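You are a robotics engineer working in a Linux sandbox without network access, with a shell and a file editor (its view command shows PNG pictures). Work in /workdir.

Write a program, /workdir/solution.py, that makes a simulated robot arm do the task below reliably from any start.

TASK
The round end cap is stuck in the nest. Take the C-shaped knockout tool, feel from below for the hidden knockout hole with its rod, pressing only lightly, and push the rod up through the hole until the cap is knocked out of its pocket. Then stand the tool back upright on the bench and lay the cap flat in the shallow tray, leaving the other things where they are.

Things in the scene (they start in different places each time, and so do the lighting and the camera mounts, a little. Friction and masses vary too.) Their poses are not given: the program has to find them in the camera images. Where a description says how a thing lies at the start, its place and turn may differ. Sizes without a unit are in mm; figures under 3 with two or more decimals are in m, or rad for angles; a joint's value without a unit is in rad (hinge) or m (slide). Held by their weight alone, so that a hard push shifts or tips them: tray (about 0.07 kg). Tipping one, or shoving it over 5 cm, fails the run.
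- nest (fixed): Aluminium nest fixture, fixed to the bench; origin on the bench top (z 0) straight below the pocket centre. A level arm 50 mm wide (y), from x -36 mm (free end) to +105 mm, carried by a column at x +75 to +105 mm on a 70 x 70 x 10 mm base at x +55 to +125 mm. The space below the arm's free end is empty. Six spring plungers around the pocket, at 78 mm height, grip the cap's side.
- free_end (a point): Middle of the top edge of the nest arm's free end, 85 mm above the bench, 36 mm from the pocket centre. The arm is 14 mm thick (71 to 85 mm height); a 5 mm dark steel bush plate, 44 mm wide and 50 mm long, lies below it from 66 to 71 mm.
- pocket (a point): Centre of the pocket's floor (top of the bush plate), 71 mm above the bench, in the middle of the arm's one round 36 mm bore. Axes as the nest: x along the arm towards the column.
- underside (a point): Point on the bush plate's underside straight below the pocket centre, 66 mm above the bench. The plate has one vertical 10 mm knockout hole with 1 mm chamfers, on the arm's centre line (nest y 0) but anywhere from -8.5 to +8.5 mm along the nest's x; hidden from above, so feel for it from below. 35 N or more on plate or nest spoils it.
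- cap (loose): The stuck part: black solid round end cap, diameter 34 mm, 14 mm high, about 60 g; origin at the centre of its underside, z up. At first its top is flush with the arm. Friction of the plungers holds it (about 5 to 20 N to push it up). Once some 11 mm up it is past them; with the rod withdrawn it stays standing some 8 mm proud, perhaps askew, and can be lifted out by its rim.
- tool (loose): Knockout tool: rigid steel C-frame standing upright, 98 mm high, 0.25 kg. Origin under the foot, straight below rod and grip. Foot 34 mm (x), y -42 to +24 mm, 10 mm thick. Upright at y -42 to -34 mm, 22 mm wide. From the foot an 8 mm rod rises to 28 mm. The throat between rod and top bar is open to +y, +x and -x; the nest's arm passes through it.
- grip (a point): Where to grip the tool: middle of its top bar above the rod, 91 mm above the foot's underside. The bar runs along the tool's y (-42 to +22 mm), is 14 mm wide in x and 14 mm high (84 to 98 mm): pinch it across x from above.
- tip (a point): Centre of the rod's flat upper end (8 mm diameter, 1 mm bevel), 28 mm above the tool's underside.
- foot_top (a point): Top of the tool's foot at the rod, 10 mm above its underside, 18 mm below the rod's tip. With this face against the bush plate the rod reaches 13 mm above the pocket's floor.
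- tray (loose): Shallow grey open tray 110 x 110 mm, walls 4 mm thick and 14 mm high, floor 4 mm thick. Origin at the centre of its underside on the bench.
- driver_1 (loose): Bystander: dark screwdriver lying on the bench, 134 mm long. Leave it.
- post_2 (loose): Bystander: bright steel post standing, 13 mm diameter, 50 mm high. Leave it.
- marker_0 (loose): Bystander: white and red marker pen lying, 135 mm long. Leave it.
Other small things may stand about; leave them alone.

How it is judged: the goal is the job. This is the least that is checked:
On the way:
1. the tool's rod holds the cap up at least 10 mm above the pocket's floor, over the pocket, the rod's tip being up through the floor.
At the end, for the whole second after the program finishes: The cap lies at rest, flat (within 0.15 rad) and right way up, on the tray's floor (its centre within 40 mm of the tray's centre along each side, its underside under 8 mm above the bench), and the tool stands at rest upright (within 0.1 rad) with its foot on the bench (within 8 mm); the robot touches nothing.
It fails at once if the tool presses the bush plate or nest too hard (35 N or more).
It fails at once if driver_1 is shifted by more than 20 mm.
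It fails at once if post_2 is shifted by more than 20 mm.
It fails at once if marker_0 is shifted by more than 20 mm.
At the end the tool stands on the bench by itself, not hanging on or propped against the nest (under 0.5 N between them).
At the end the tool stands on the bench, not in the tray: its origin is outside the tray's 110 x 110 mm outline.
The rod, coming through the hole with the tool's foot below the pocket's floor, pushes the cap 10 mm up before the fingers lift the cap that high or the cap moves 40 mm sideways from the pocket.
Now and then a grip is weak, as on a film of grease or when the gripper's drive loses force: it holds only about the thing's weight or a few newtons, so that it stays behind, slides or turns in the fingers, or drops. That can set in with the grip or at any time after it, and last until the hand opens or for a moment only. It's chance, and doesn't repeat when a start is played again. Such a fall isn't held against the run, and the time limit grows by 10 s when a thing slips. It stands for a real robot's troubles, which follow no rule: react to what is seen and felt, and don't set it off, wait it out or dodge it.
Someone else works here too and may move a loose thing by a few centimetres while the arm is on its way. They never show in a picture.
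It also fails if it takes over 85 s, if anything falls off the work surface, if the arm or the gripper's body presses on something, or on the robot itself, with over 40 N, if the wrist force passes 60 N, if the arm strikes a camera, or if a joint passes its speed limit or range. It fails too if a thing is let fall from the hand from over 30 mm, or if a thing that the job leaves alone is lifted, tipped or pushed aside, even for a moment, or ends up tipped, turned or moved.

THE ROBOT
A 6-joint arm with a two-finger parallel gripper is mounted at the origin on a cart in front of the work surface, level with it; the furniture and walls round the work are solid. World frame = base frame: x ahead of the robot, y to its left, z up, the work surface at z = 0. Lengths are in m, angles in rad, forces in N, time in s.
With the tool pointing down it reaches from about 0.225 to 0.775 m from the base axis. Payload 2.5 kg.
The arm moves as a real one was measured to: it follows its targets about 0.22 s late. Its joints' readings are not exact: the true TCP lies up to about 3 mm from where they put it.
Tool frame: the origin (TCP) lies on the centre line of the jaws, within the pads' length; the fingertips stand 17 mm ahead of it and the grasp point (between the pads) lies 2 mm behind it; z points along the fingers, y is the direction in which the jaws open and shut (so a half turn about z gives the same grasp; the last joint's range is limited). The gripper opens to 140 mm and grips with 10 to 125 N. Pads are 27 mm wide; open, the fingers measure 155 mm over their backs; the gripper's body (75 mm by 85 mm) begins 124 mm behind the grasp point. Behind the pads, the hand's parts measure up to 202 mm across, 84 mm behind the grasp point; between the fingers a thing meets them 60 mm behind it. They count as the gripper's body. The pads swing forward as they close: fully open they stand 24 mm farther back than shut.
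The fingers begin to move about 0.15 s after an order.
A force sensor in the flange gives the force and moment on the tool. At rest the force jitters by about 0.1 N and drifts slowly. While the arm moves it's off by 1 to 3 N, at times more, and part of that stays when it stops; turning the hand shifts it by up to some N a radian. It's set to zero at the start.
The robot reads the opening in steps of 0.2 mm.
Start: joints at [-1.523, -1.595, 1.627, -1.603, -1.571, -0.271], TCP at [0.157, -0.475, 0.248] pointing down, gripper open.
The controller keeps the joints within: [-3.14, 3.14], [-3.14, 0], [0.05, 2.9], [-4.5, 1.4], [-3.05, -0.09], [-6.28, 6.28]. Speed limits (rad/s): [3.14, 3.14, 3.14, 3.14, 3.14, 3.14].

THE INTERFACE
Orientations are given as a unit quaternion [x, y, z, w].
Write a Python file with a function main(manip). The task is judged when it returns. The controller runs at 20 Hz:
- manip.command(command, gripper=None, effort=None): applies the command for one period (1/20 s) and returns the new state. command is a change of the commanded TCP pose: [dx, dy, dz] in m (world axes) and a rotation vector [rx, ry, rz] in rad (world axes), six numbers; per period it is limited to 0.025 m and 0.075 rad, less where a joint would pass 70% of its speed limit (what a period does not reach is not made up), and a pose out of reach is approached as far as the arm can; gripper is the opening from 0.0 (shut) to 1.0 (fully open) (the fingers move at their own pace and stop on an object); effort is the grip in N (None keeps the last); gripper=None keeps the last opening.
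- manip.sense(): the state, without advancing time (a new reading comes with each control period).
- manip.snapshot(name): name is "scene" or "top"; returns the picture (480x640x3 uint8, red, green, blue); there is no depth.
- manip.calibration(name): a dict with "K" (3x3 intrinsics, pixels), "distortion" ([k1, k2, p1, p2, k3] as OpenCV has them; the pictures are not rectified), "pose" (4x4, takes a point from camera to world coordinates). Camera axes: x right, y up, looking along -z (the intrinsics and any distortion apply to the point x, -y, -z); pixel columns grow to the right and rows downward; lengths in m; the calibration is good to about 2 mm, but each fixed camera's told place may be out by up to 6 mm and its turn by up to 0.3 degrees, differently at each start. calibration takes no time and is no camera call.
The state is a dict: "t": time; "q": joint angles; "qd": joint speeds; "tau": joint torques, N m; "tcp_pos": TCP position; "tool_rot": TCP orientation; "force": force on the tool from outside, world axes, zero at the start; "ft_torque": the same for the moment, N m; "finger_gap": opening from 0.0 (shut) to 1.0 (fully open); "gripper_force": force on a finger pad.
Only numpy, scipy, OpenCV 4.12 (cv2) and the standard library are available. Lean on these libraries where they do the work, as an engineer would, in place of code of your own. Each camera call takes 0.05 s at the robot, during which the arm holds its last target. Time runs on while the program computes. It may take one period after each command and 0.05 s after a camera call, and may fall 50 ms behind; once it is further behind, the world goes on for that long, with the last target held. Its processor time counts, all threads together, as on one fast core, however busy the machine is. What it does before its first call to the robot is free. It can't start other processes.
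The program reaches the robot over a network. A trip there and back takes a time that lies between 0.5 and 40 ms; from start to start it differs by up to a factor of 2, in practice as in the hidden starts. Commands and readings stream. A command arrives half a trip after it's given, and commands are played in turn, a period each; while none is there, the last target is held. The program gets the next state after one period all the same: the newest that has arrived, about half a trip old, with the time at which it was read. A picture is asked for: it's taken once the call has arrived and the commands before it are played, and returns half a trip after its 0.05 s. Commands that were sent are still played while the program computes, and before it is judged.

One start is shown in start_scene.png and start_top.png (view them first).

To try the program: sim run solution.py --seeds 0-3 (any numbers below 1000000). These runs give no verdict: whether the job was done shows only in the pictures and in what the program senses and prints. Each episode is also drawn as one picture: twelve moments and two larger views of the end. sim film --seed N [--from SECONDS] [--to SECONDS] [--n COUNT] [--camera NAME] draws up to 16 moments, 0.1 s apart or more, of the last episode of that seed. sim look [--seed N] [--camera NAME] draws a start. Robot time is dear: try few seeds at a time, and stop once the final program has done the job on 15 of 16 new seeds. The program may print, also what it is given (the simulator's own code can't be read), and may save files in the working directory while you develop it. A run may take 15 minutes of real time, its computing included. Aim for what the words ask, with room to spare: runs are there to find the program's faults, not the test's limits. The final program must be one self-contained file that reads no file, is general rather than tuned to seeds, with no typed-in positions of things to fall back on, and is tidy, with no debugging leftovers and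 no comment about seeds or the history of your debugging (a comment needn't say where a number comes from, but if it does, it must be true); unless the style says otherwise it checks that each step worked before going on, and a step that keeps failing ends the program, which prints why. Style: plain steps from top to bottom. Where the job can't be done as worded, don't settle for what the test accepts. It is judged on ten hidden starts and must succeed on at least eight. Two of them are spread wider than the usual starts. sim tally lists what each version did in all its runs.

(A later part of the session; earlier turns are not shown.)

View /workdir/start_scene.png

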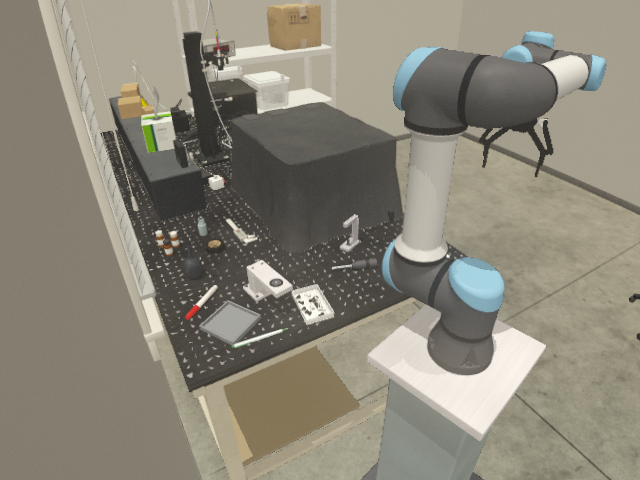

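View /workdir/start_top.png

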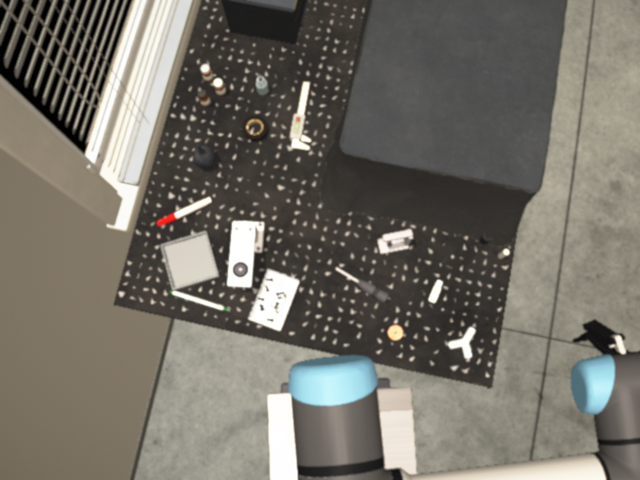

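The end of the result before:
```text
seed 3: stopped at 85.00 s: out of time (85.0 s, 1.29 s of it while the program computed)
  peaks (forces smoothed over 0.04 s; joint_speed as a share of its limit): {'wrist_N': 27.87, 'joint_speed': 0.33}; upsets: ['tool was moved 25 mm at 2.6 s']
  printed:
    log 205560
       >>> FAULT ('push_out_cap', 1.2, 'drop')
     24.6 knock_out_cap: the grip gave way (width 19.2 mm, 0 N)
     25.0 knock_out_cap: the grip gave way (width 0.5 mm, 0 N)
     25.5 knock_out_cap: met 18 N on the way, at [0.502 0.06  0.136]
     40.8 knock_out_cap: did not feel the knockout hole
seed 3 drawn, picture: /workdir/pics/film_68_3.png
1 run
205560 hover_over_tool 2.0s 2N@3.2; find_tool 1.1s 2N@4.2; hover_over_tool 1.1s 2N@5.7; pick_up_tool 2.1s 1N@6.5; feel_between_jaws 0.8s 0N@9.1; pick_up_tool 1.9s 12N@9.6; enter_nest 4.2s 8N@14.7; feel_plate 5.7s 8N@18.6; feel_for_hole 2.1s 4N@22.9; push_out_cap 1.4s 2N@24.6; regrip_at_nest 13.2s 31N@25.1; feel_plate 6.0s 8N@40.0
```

```bash
cd /workdir; sim film --seed 3 --from 24 --to 84 --n 16 --camera scene; ls -la logs/205560.pkl; sim --help | head -30
```

```text
picture: /workdir/pics/part_3_3.png
-rw-r--r-- 1 agent agent 10641735 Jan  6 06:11 logs/205560.pkl
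usage: sim [-h] {run,look,film,tally} ...

positional arguments:
  {run,look,film,tally}

options:
  -h, --help            show this help message and exit
```

View /workdir/pics/part_3_3.png

View /workdir/pics/film_68_3.png

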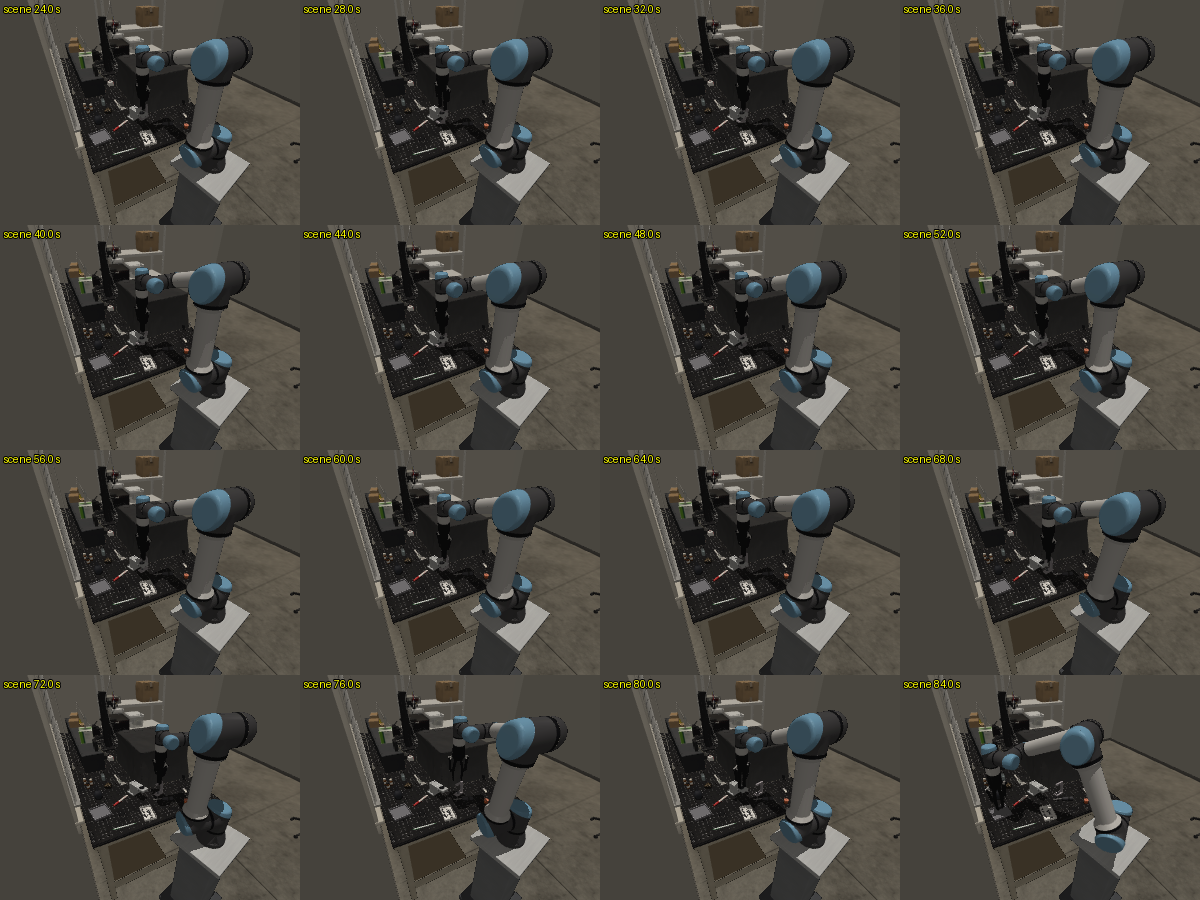

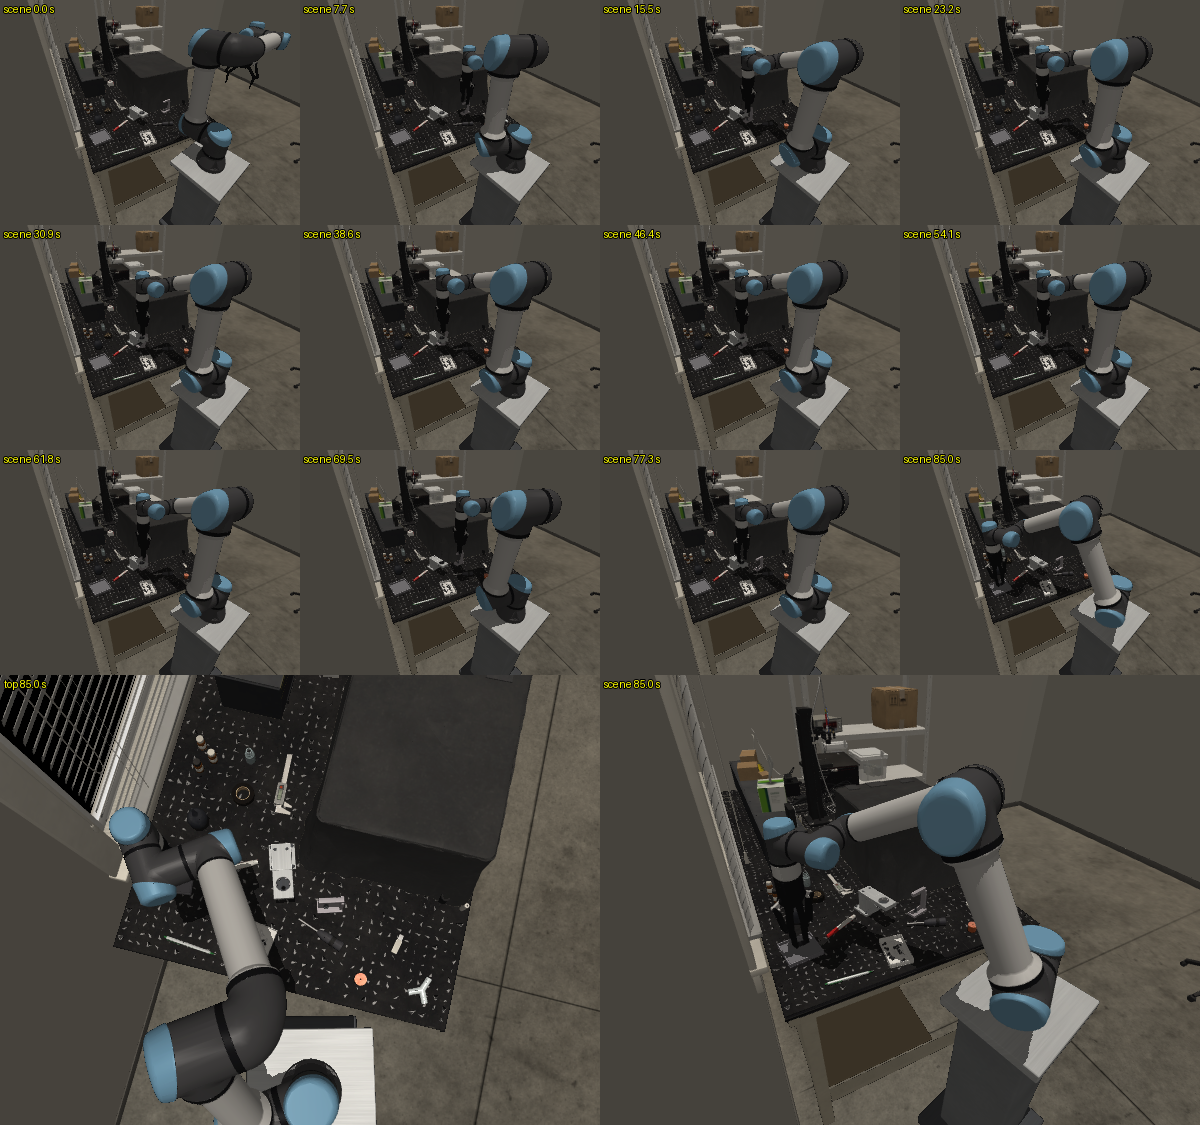

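```bash
cd /workdir; md5sum solution.py; sim run solution.py --seeds 100-103
```

```text
9f9ef126921535b36f0472223e9abfde  solution.py
seed 100: ran (53.21 s, 1.55 s of it while the program computed)
  peaks (forces smoothed over 0.04 s; joint_speed as a share of its limit): {'wrist_N': 13.17, 'joint_speed': 0.35}
  printed:
    Done: the cap lies in the tray and the tool stands on the bench.
seed 101: ran (51.83 s, 1.26 s of it while the program computed)
  peaks (forces smoothed over 0.04 s; joint_speed as a share of its limit): {'wrist_N': 11.57, 'joint_speed': 0.26}
  printed:
    Done: the cap lies in the tray and the tool stands on the bench.
seed 102: ran (54.94 s, 1.75 s of it while the program computed)
  peaks (forces smoothed over 0.04 s; joint_speed as a share of its limit): {'wrist_N': 13.57, 'joint_speed': 0.28}; upsets: ['tool was moved 26 mm at 2.5 s']
  printed:
    Done: the cap lies in the tray and the tool stands on the bench.
seed 103: ran (57.63 s, 1.83 s of it while the program computed)
  peaks (forces smoothed over 0.04 s; joint_speed as a share of its limit): {'wrist_N': 14.82, 'joint_speed': 0.39}; upsets: ['tool was moved 18 mm at 2.7 s']
  printed:
    Done: the cap lies in the tray and the tool stands on the bench.
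seed 100 drawn, picture: /workdir/pics/film_72_100.png
seed 101 drawn, picture: /workdir/pics/film_72_101.png
seed 102 drawn, picture: /workdir/pics/film_72_102.png
seed 103 drawn, picture: /workdir/pics/film_72_103.png
4 run
```

```bash
cd /workdir; cat > ends.py <<'E'
import sys,cv2,glob,numpy as np
ims=[cv2.imread(sorted(glob.glob(f'pics/film_*_{s}.png'),key=lambda p:int(p.split('_')[1]))[-1])[675:] for s in sys.argv[1:]]
cv2.imwrite('pics/ends.png',np.vstack(ims))
E
python3 ends.py 100 101 102 103
```

View /workdir/pics/ends.png

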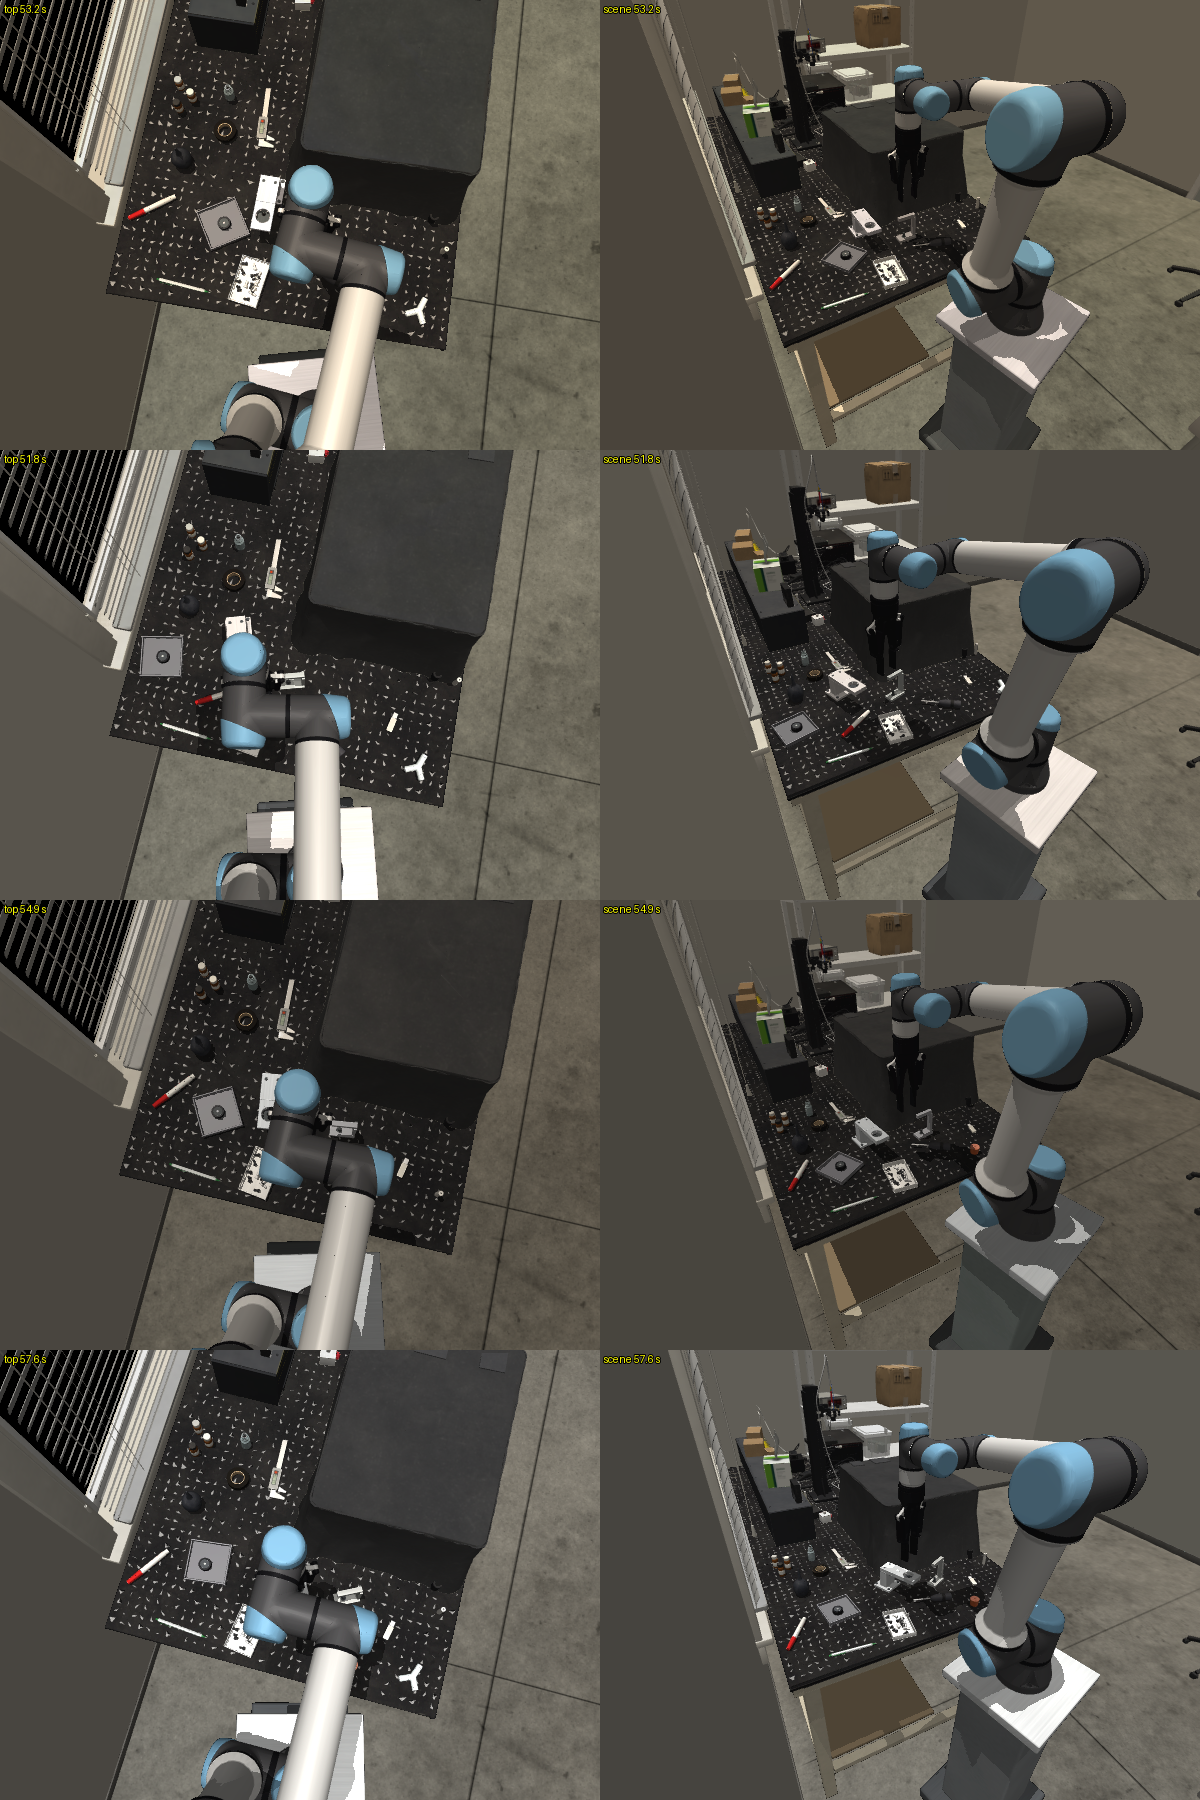

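```bash
cd /workdir; sim run solution.py --seeds 104-107; python3 ends.py 104 105 106 107
```

View /workdir/pics/ends.png

```text
seed 104: ran (63.58 s, 1.62 s of it while the program computed)
  peaks (forces smoothed over 0.04 s; joint_speed as a share of its limit): {'wrist_N': 15.76, 'joint_speed': 0.29}
  printed:
    move_cap_to_tray: the grip gave way (width 33.4 mm, 10 N)
    move_cap_to_tray: the grip gave way (width 33.6 mm, 5 N)
    Done: the cap lies in the tray and the tool stands on the bench.
seed 105: ran (54.4 s, 1.42 s of it while the program computed)
  peaks (forces smoothed over 0.04 s; joint_speed as a share of its limit): {'wrist_N': 13.15, 'joint_speed': 0.34}; upsets: ['tool was moved 29 mm at 2.8 s']
  printed:
    Done: the cap lies in the tray and the tool stands on the bench.
seed 106: ran (52.15 s, 1.22 s of it while the program computed)
  peaks (forces smoothed over 0.04 s; joint_speed as a share of its limit): {'wrist_N': 13.93, 'joint_speed': 0.31}
  printed:
    Done: the cap lies in the tray and the tool stands on the bench.
seed 107: ran (51.07 s, 1.3 s of it while the program computed)
  peaks (forces smoothed over 0.04 s; joint_speed as a share of its limit): {'wrist_N': 14.77, 'joint_speed': 0.4}
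  printed:
    Done: the cap lies in the tray and the tool stands on the bench.
seed 104 drawn, picture: /workdir/pics/film_76_104.png
seed 105 drawn, picture: /workdir/pics/film_76_105.png
seed 106 drawn, picture: /workdir/pics/film_76_106.png
seed 107 drawn, picture: /workdir/pics/film_76_107.png
4 run
```

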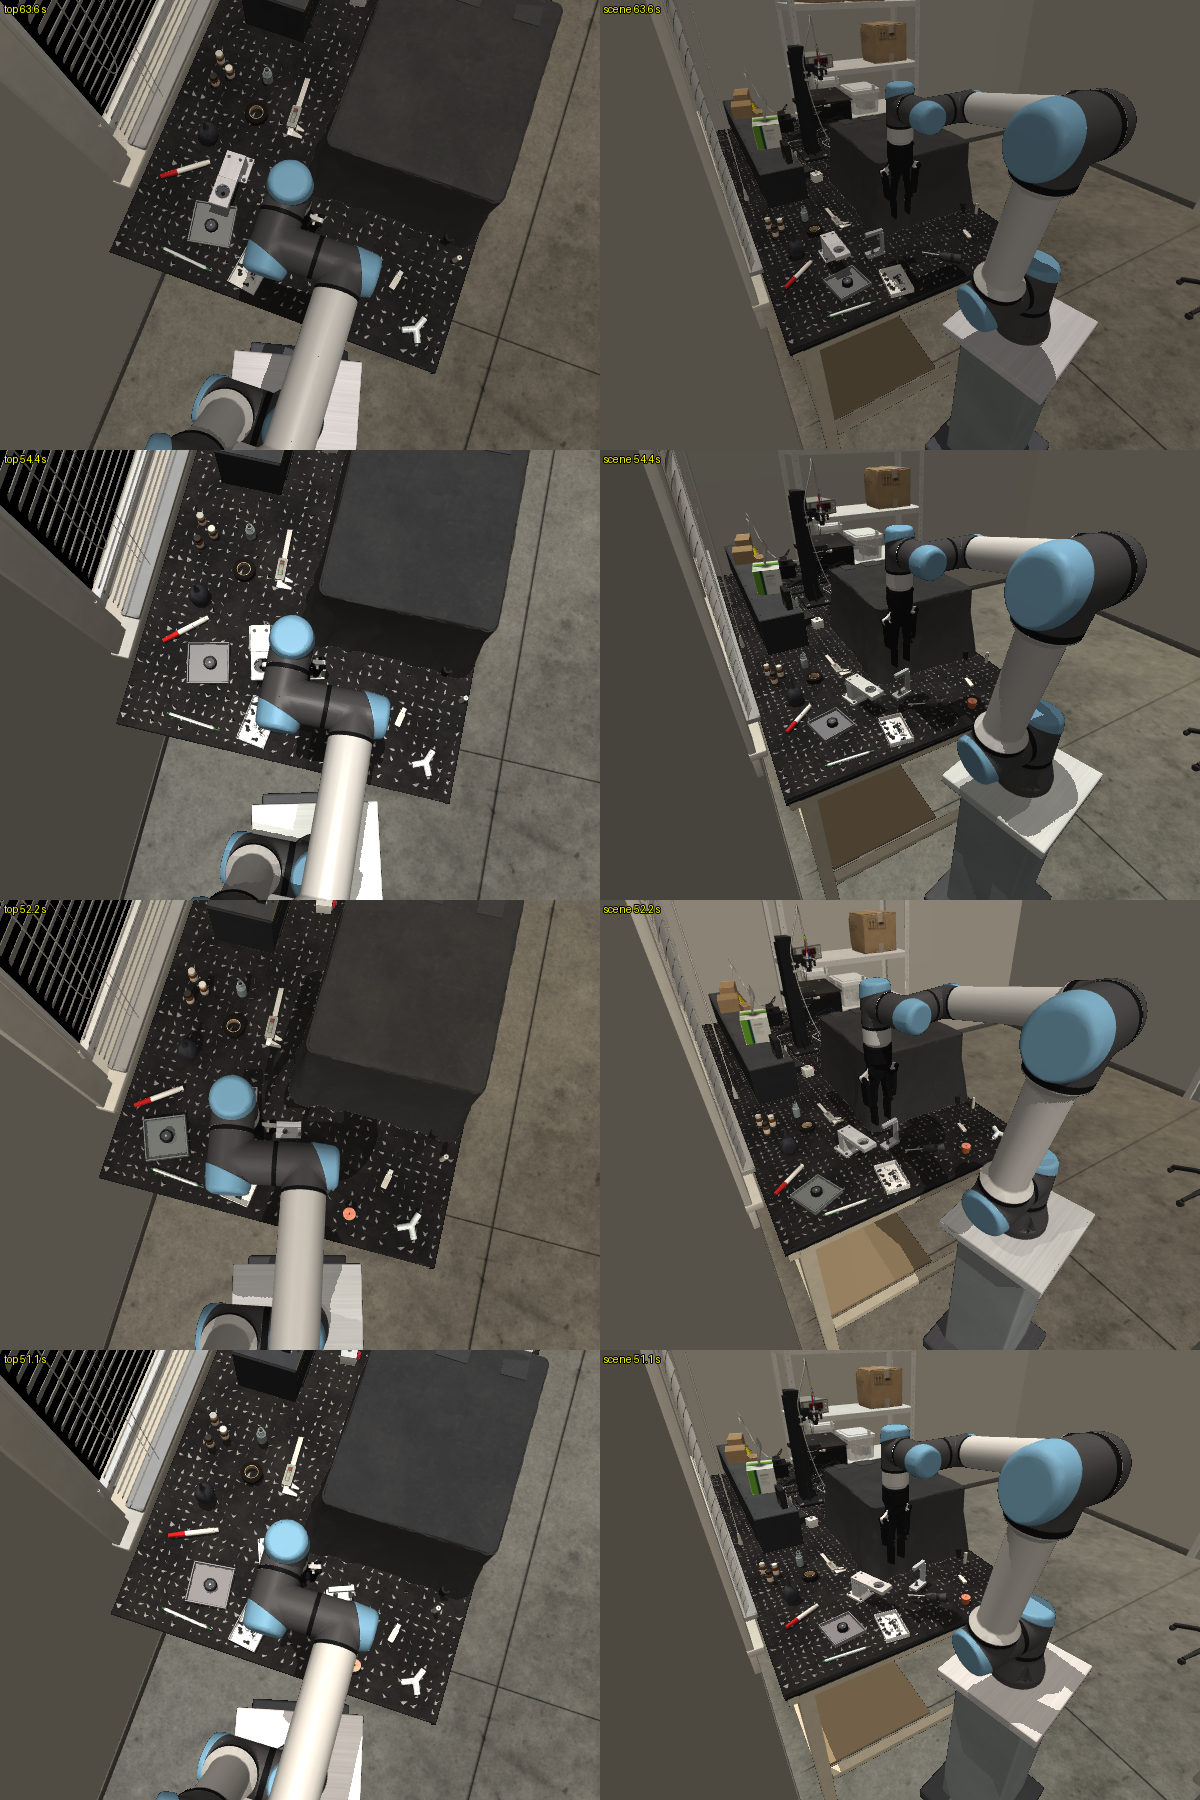

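```bash
cd /workdir; sim run solution.py --seeds 108-111; python3 ends.py 108 109 110 111
```

View /workdir/pics/ends.png

```text
seed 108: ran (55.17 s, 1.47 s of it while the program computed)
  peaks (forces smoothed over 0.04 s; joint_speed as a share of its limit): {'wrist_N': 14.18, 'joint_speed': 0.28}; upsets: ['tool was moved 27 mm at 2.6 s']
  printed:
    Done: the cap lies in the tray and the tool stands on the bench.
seed 109: ran (53.61 s, 1.32 s of it while the program computed)
  peaks (forces smoothed over 0.04 s; joint_speed as a share of its limit): {'wrist_N': 12.87, 'joint_speed': 0.32}
  printed:
    Done: the cap lies in the tray and the tool stands on the bench.
seed 110: ran (52.45 s, 1.28 s of it while the program computed)
  peaks (forces smoothed over 0.04 s; joint_speed as a share of its limit): {'wrist_N': 11.47, 'joint_speed': 0.42}
  printed:
    Done: the cap lies in the tray and the tool stands on the bench.
seed 111: ran (51.69 s, 1.25 s of it while the program computed)
  peaks (forces smoothed over 0.04 s; joint_speed as a share of its limit): {'wrist_N': 15.01, 'joint_speed': 0.37}
  printed:
    Done: the cap lies in the tray and the tool stands on the bench.
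seed 108 drawn, picture: /workdir/pics/film_80_108.png
seed 109 drawn, picture: /workdir/pics/film_80_109.png
seed 110 drawn, picture: /workdir/pics/film_80_110.png
seed 111 drawn, picture: /workdir/pics/film_80_111.png
4 run
```

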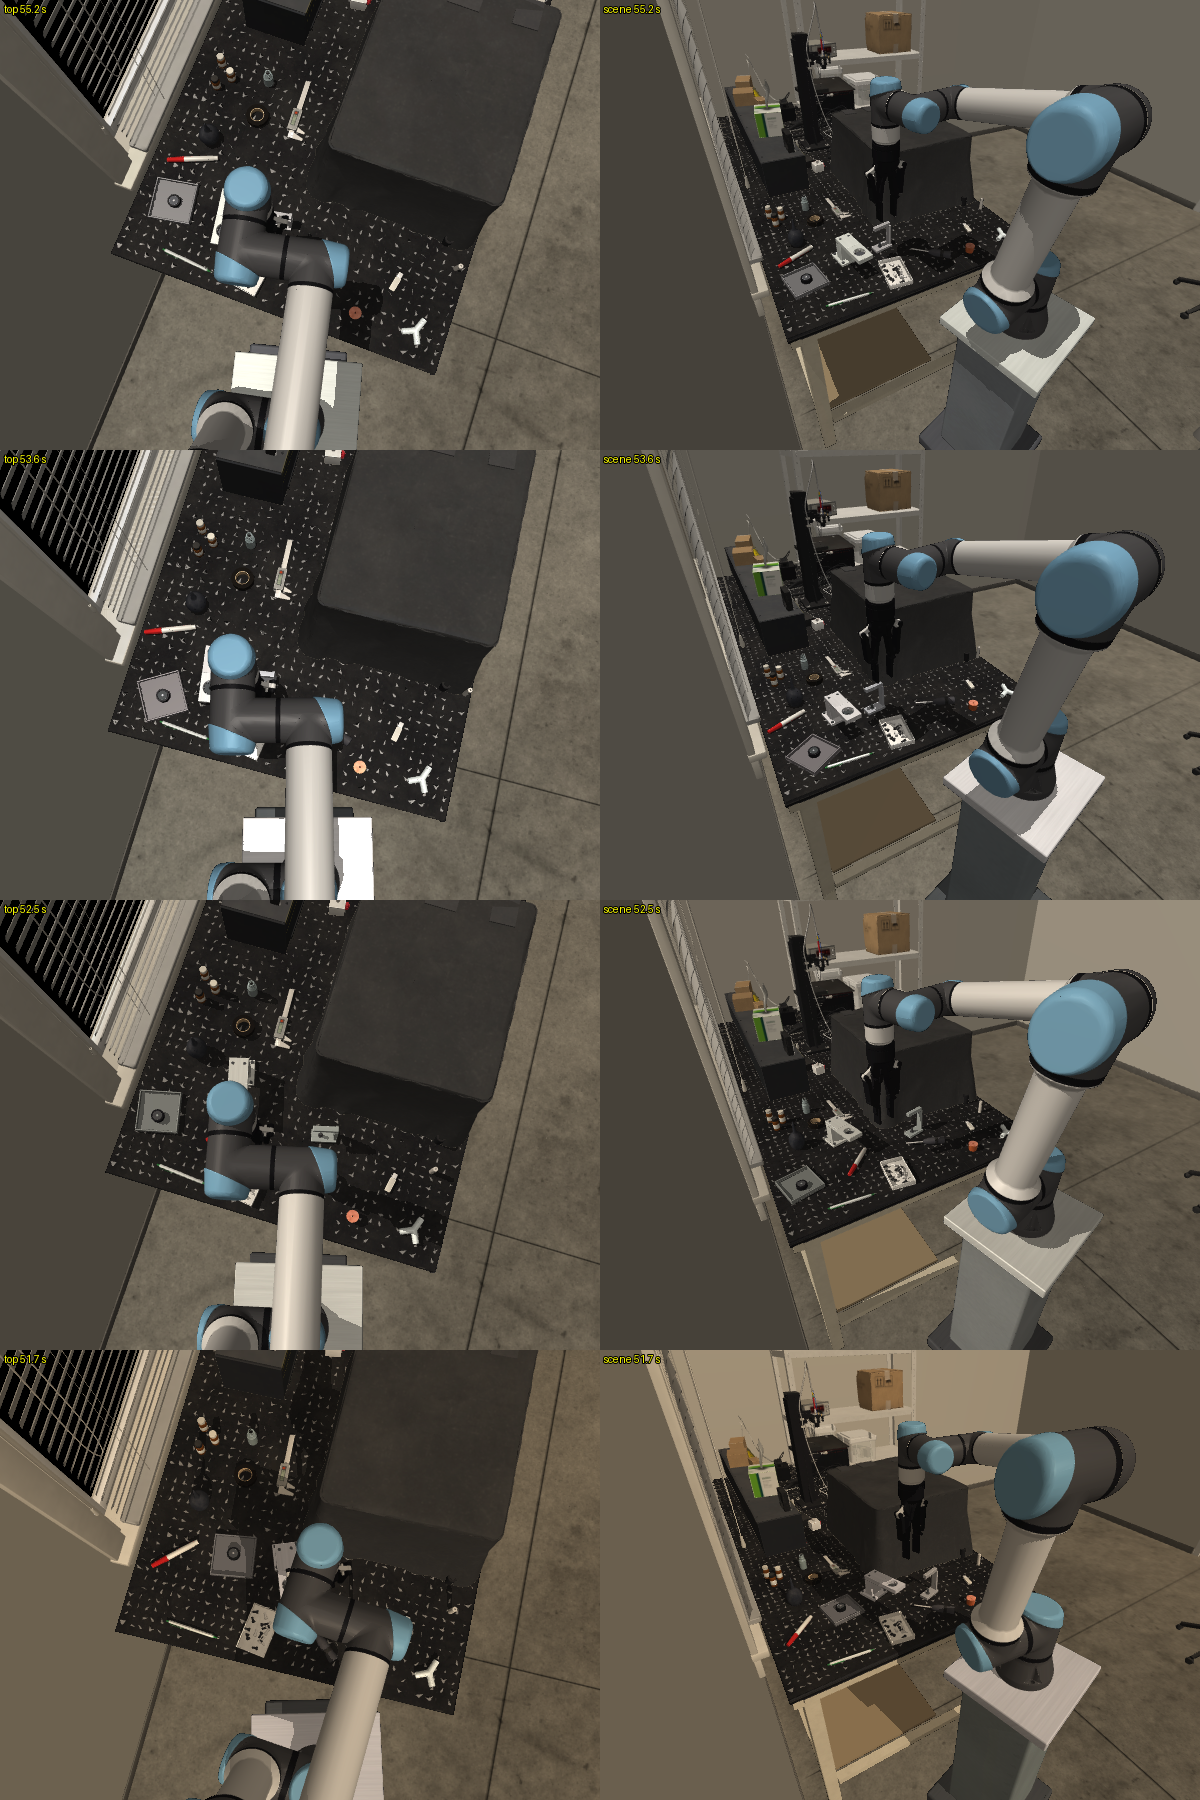

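```bash
cd /workdir; sim run solution.py --seeds 112-115; python3 ends.py 112 113 114 115
```

View /workdir/pics/ends.png

```text
seed 112: ran (51.83 s, 1.48 s of it while the program computed)
  peaks (forces smoothed over 0.04 s; joint_speed as a share of its limit): {'wrist_N': 30.38, 'joint_speed': 0.36}
  printed:
    Done: the cap lies in the tray and the tool stands on the bench.
seed 113: ran (57.73 s, 1.48 s of it while the program computed)
  peaks (forces smoothed over 0.04 s; joint_speed as a share of its limit): {'wrist_N': 12.87, 'joint_speed': 0.45}
  printed:
    pick_up_tool: the grip gave way (width 14.1 mm, 61 N)
    Done: the cap lies in the tray and the tool stands on the bench.
seed 114: ran (79.95 s, 1.36 s of it while the program computed)
  peaks (forces smoothed over 0.04 s; joint_speed as a share of its limit): {'wrist_N': 14.93, 'joint_speed': 0.33}
  printed:
    pick_up_tool: the bar has wedged askew
    pick_up_tool: the bar has wedged askew
    pick_up_tool: the bar has wedged askew
    pick_up_tool: the bar has wedged askew
    pick_up_tool: the bar has wedged askew
    pick_up_tool: the grip gave way (width 14.0 mm, 26 N)
    pick_up_tool: the grip gave way (width 14.0 mm, 17 N)
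    Done: the cap lies in the tray and the tool stands on the bench.
seed 115: ran (48.96 s, 1.26 s of it while the program computed)
  peaks (forces smoothed over 0.04 s; joint_speed as a share of its limit): {'wrist_N': 14.12, 'joint_speed': 0.31}
  printed:
    Done: the cap lies in the tray and the tool stands on the bench.
seed 112 drawn, picture: /workdir/pics/film_84_112.png
seed 113 drawn, picture: /workdir/pics/film_84_113.png
seed 114 drawn, picture: /workdir/pics/film_84_114.png
seed 115 drawn, picture: /workdir/pics/film_84_115.png
4 run
```

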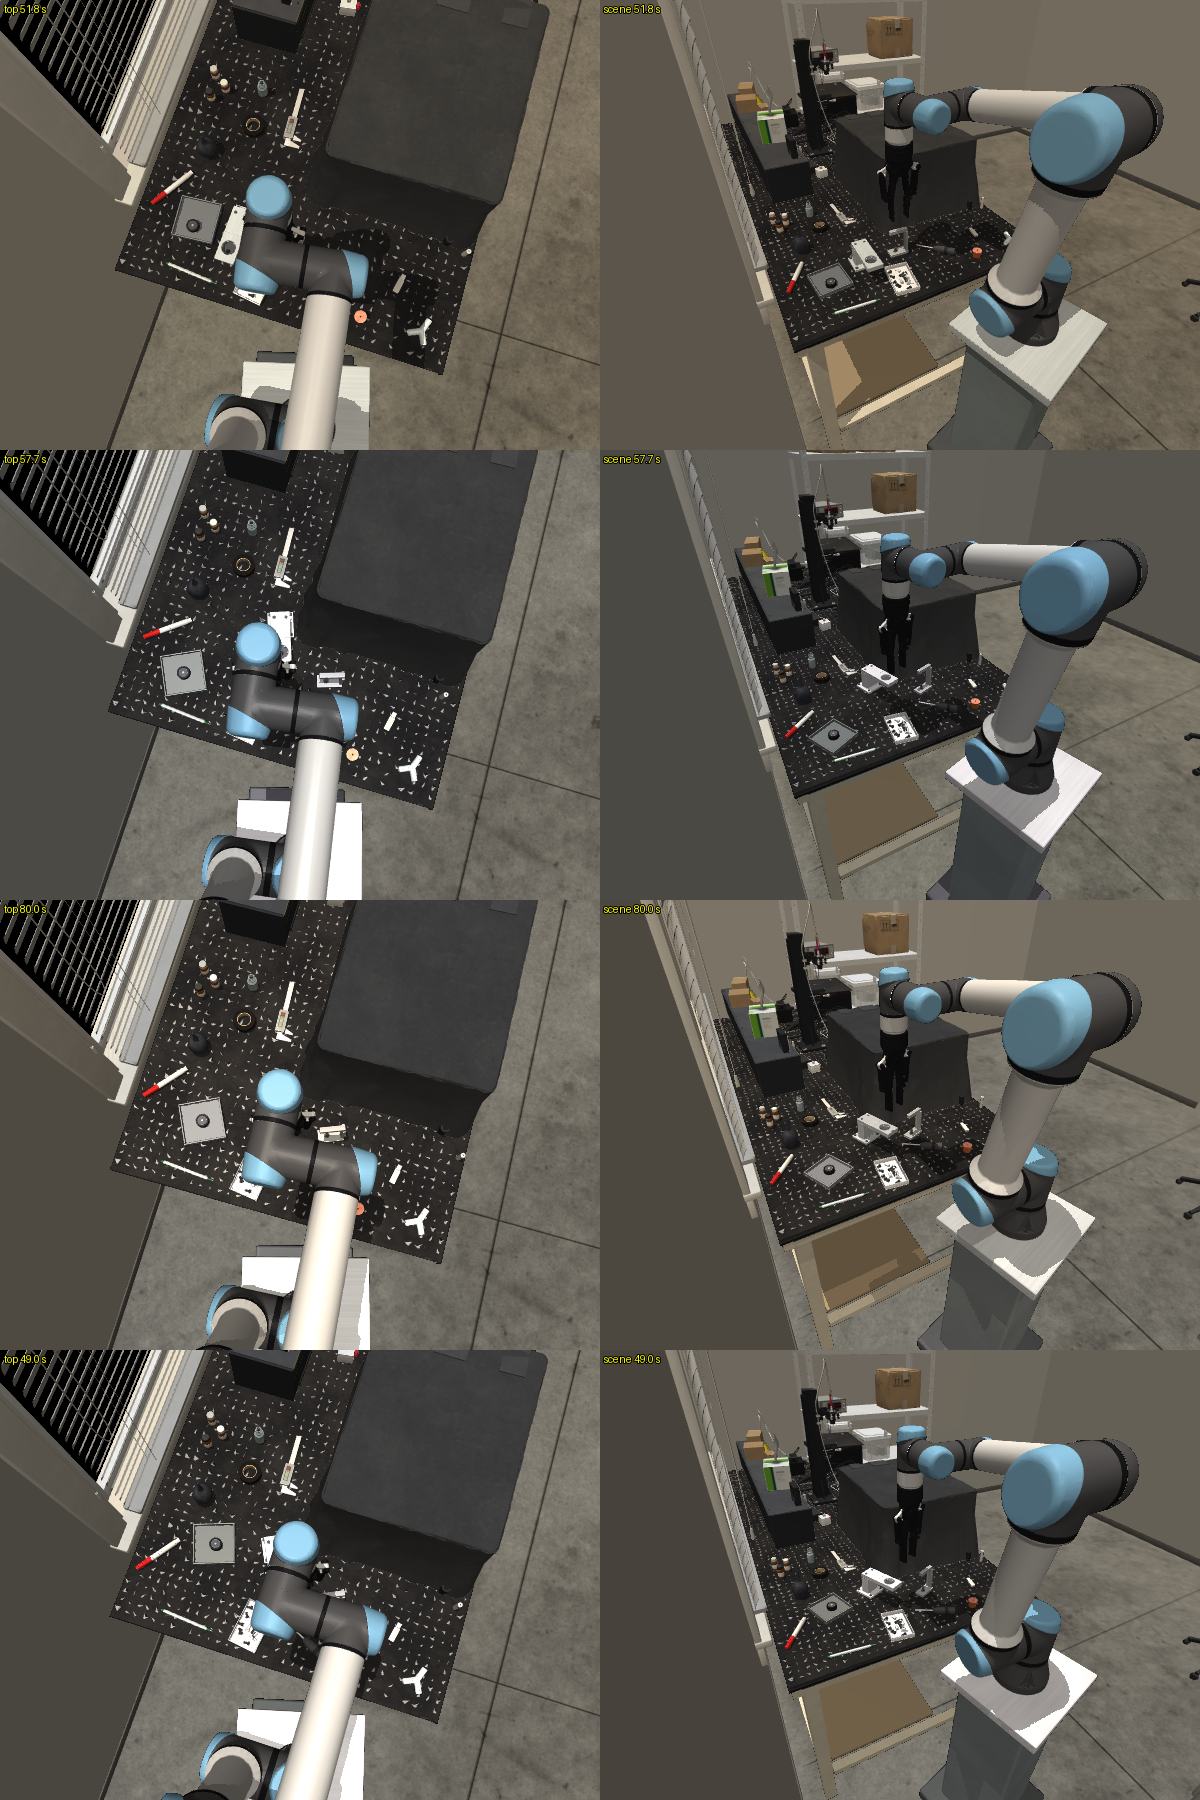

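```bash
cd /workdir; sim film --seed 112 --from 5 --to 50 --n 16 --camera scene; sim film --seed 114 --from 5 --to 38 --n 16 --camera scene; sim film --help; sim tally | tail -8; md5sum solution.py; grep -n -i "seed\|DBG\|debug" solution.py; awk 'length>120' solution.py
```

```text
picture: /workdir/pics/part_4_112.png
picture: /workdir/pics/part_5_114.png
usage: sim film [-h] [--seed SEED] [--from START] [--to STOP] [--n N]
                [--camera CAMERA]

options:
  -h, --help       show this help message and exit
  --seed SEED
  --from START
  --to STOP
  --n N
  --camera CAMERA
version 10, dev.py: 4 runs, on seeds 4,6-7,9; peak wrist force 15 N, highest fall 82 mm, largest shift of a thing to be left alone 1 mm
version 11, dev.py: 8 runs, on seeds 20-27; peak wrist force 14 N, highest fall 4 mm, largest shift of a thing to be left alone 0 mm
version 12, dev.py: 8 runs, on seeds 27-34; peak wrist force 19 N, highest fall 3 mm, largest shift of a thing to be left alone 0 mm
version 13, dev.py: 3 runs, on seeds 25,30,34; peak wrist force 16 N, highest fall 60 mm, largest shift of a thing to be left alone 0 mm
version 14, dev.py: 4 runs, on seeds 0,3-4,25; peak wrist force 61 N, highest fall 37 mm, largest shift of a thing to be left alone 0 mm
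version 15, dev.py: 2 runs, on seeds 3,7; peak wrist force 29 N, highest fall 23 mm, largest shift of a thing to be left alone 0 mm
version 16, dev.py: 1 runs, on seeds 3; peak wrist force 28 N, highest fall 29 mm, largest shift of a thing to be left alone 0 mm
version 17, solution.py as it stands: 16 runs, on seeds 100-115; peak wrist force 30 N, highest fall 3 mm, largest shift of a thing to be left alone 0 mm
9f9ef126921535b36f0472223e9abfde  solution.py
```

View /workdir/pics/part_4_112.png

View /workdir/pics/part_5_114.png

```bash
cd /workdir; sim tally
```

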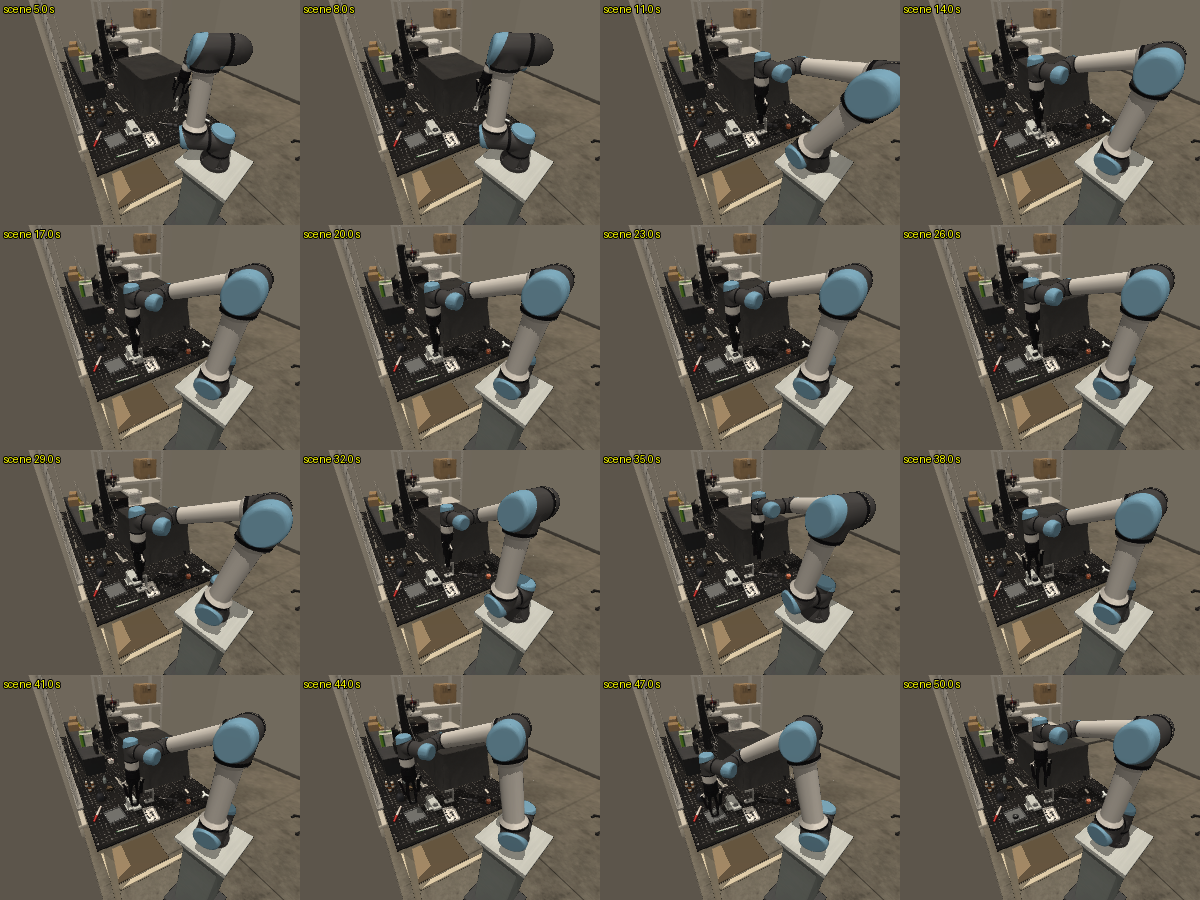

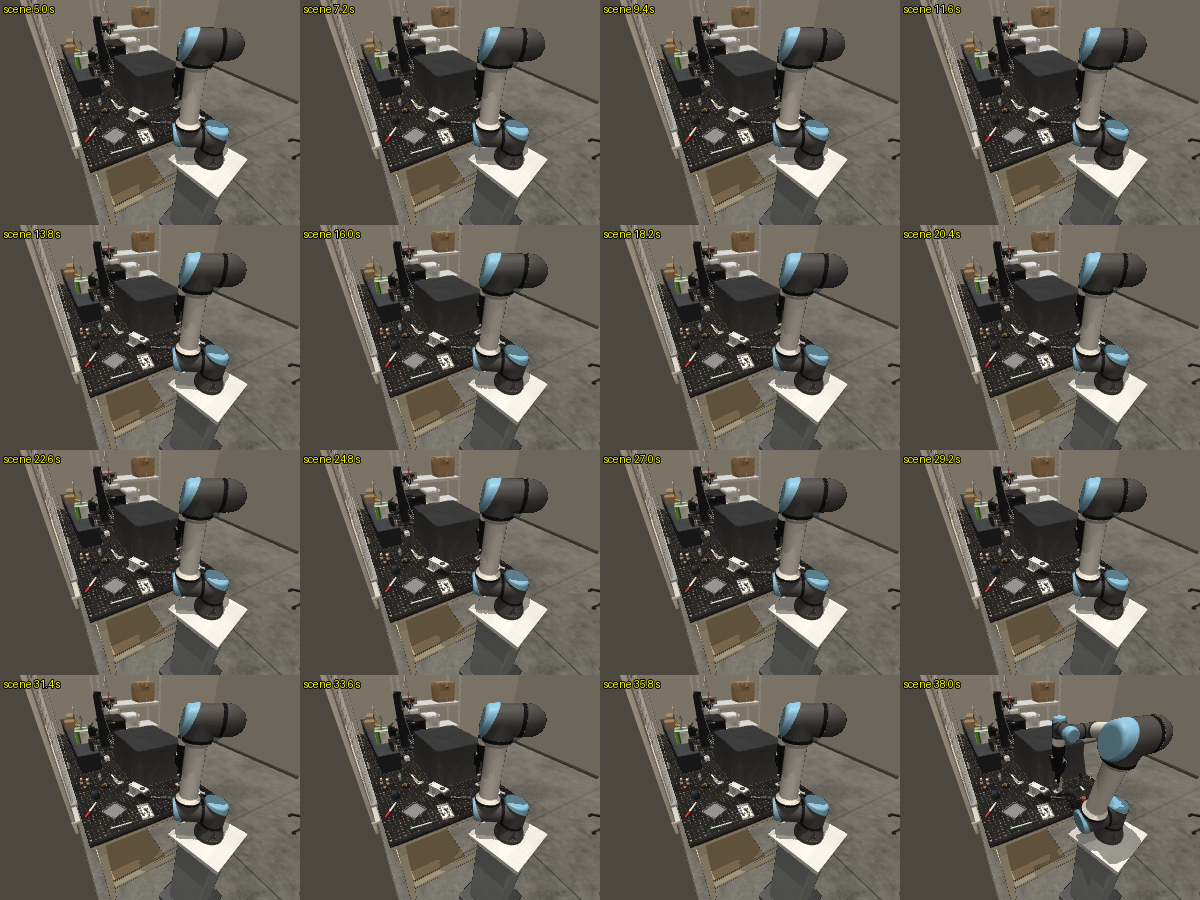

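```text
versions 1-5: 24 runs
version 6, dev.py: 2 runs, on seeds 0,12; peak wrist force 16 N, highest fall 1 mm, largest shift of a thing to be left alone 0 mm
version 7, dev.py: 4 runs, on seeds 0-3; peak wrist force 31 N, highest fall 1 mm, largest shift of a thing to be left alone 0 mm
version 8, dev.py: 4 runs, on seeds 0-1,3-4; peak wrist force 31 N, highest fall 5 mm, largest shift of a thing to be left alone 0 mm
version 9, dev.py: 4 runs, on seeds 1,6-7,9; peak wrist force 17 N, highest fall 3 mm, largest shift of a thing to be left alone 0 mm
version 10, dev.py: 4 runs, on seeds 4,6-7,9; peak wrist force 15 N, highest fall 82 mm, largest shift of a thing to be left alone 1 mm
version 11, dev.py: 8 runs, on seeds 20-27; peak wrist force 14 N, highest fall 4 mm, largest shift of a thing to be left alone 0 mm
version 12, dev.py: 8 runs, on seeds 27-34; peak wrist force 19 N, highest fall 3 mm, largest shift of a thing to be left alone 0 mm
version 13, dev.py: 3 runs, on seeds 25,30,34; peak wrist force 16 N, highest fall 60 mm, largest shift of a thing to be left alone 0 mm
version 14, dev.py: 4 runs, on seeds 0,3-4,25; peak wrist force 61 N, highest fall 37 mm, largest shift of a thing to be left alone 0 mm
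version 15, dev.py: 2 runs, on seeds 3,7; peak wrist force 29 N, highest fall 23 mm, largest shift of a thing to be left alone 0 mm
version 16, dev.py: 1 runs, on seeds 3; peak wrist force 28 N, highest fall 29 mm, largest shift of a thing to be left alone 0 mm
version 17, solution.py as it stands: 16 runs, on seeds 100-115; peak wrist force 30 N, highest fall 3 mm, largest shift of a thing to be left alone 0 mm
```

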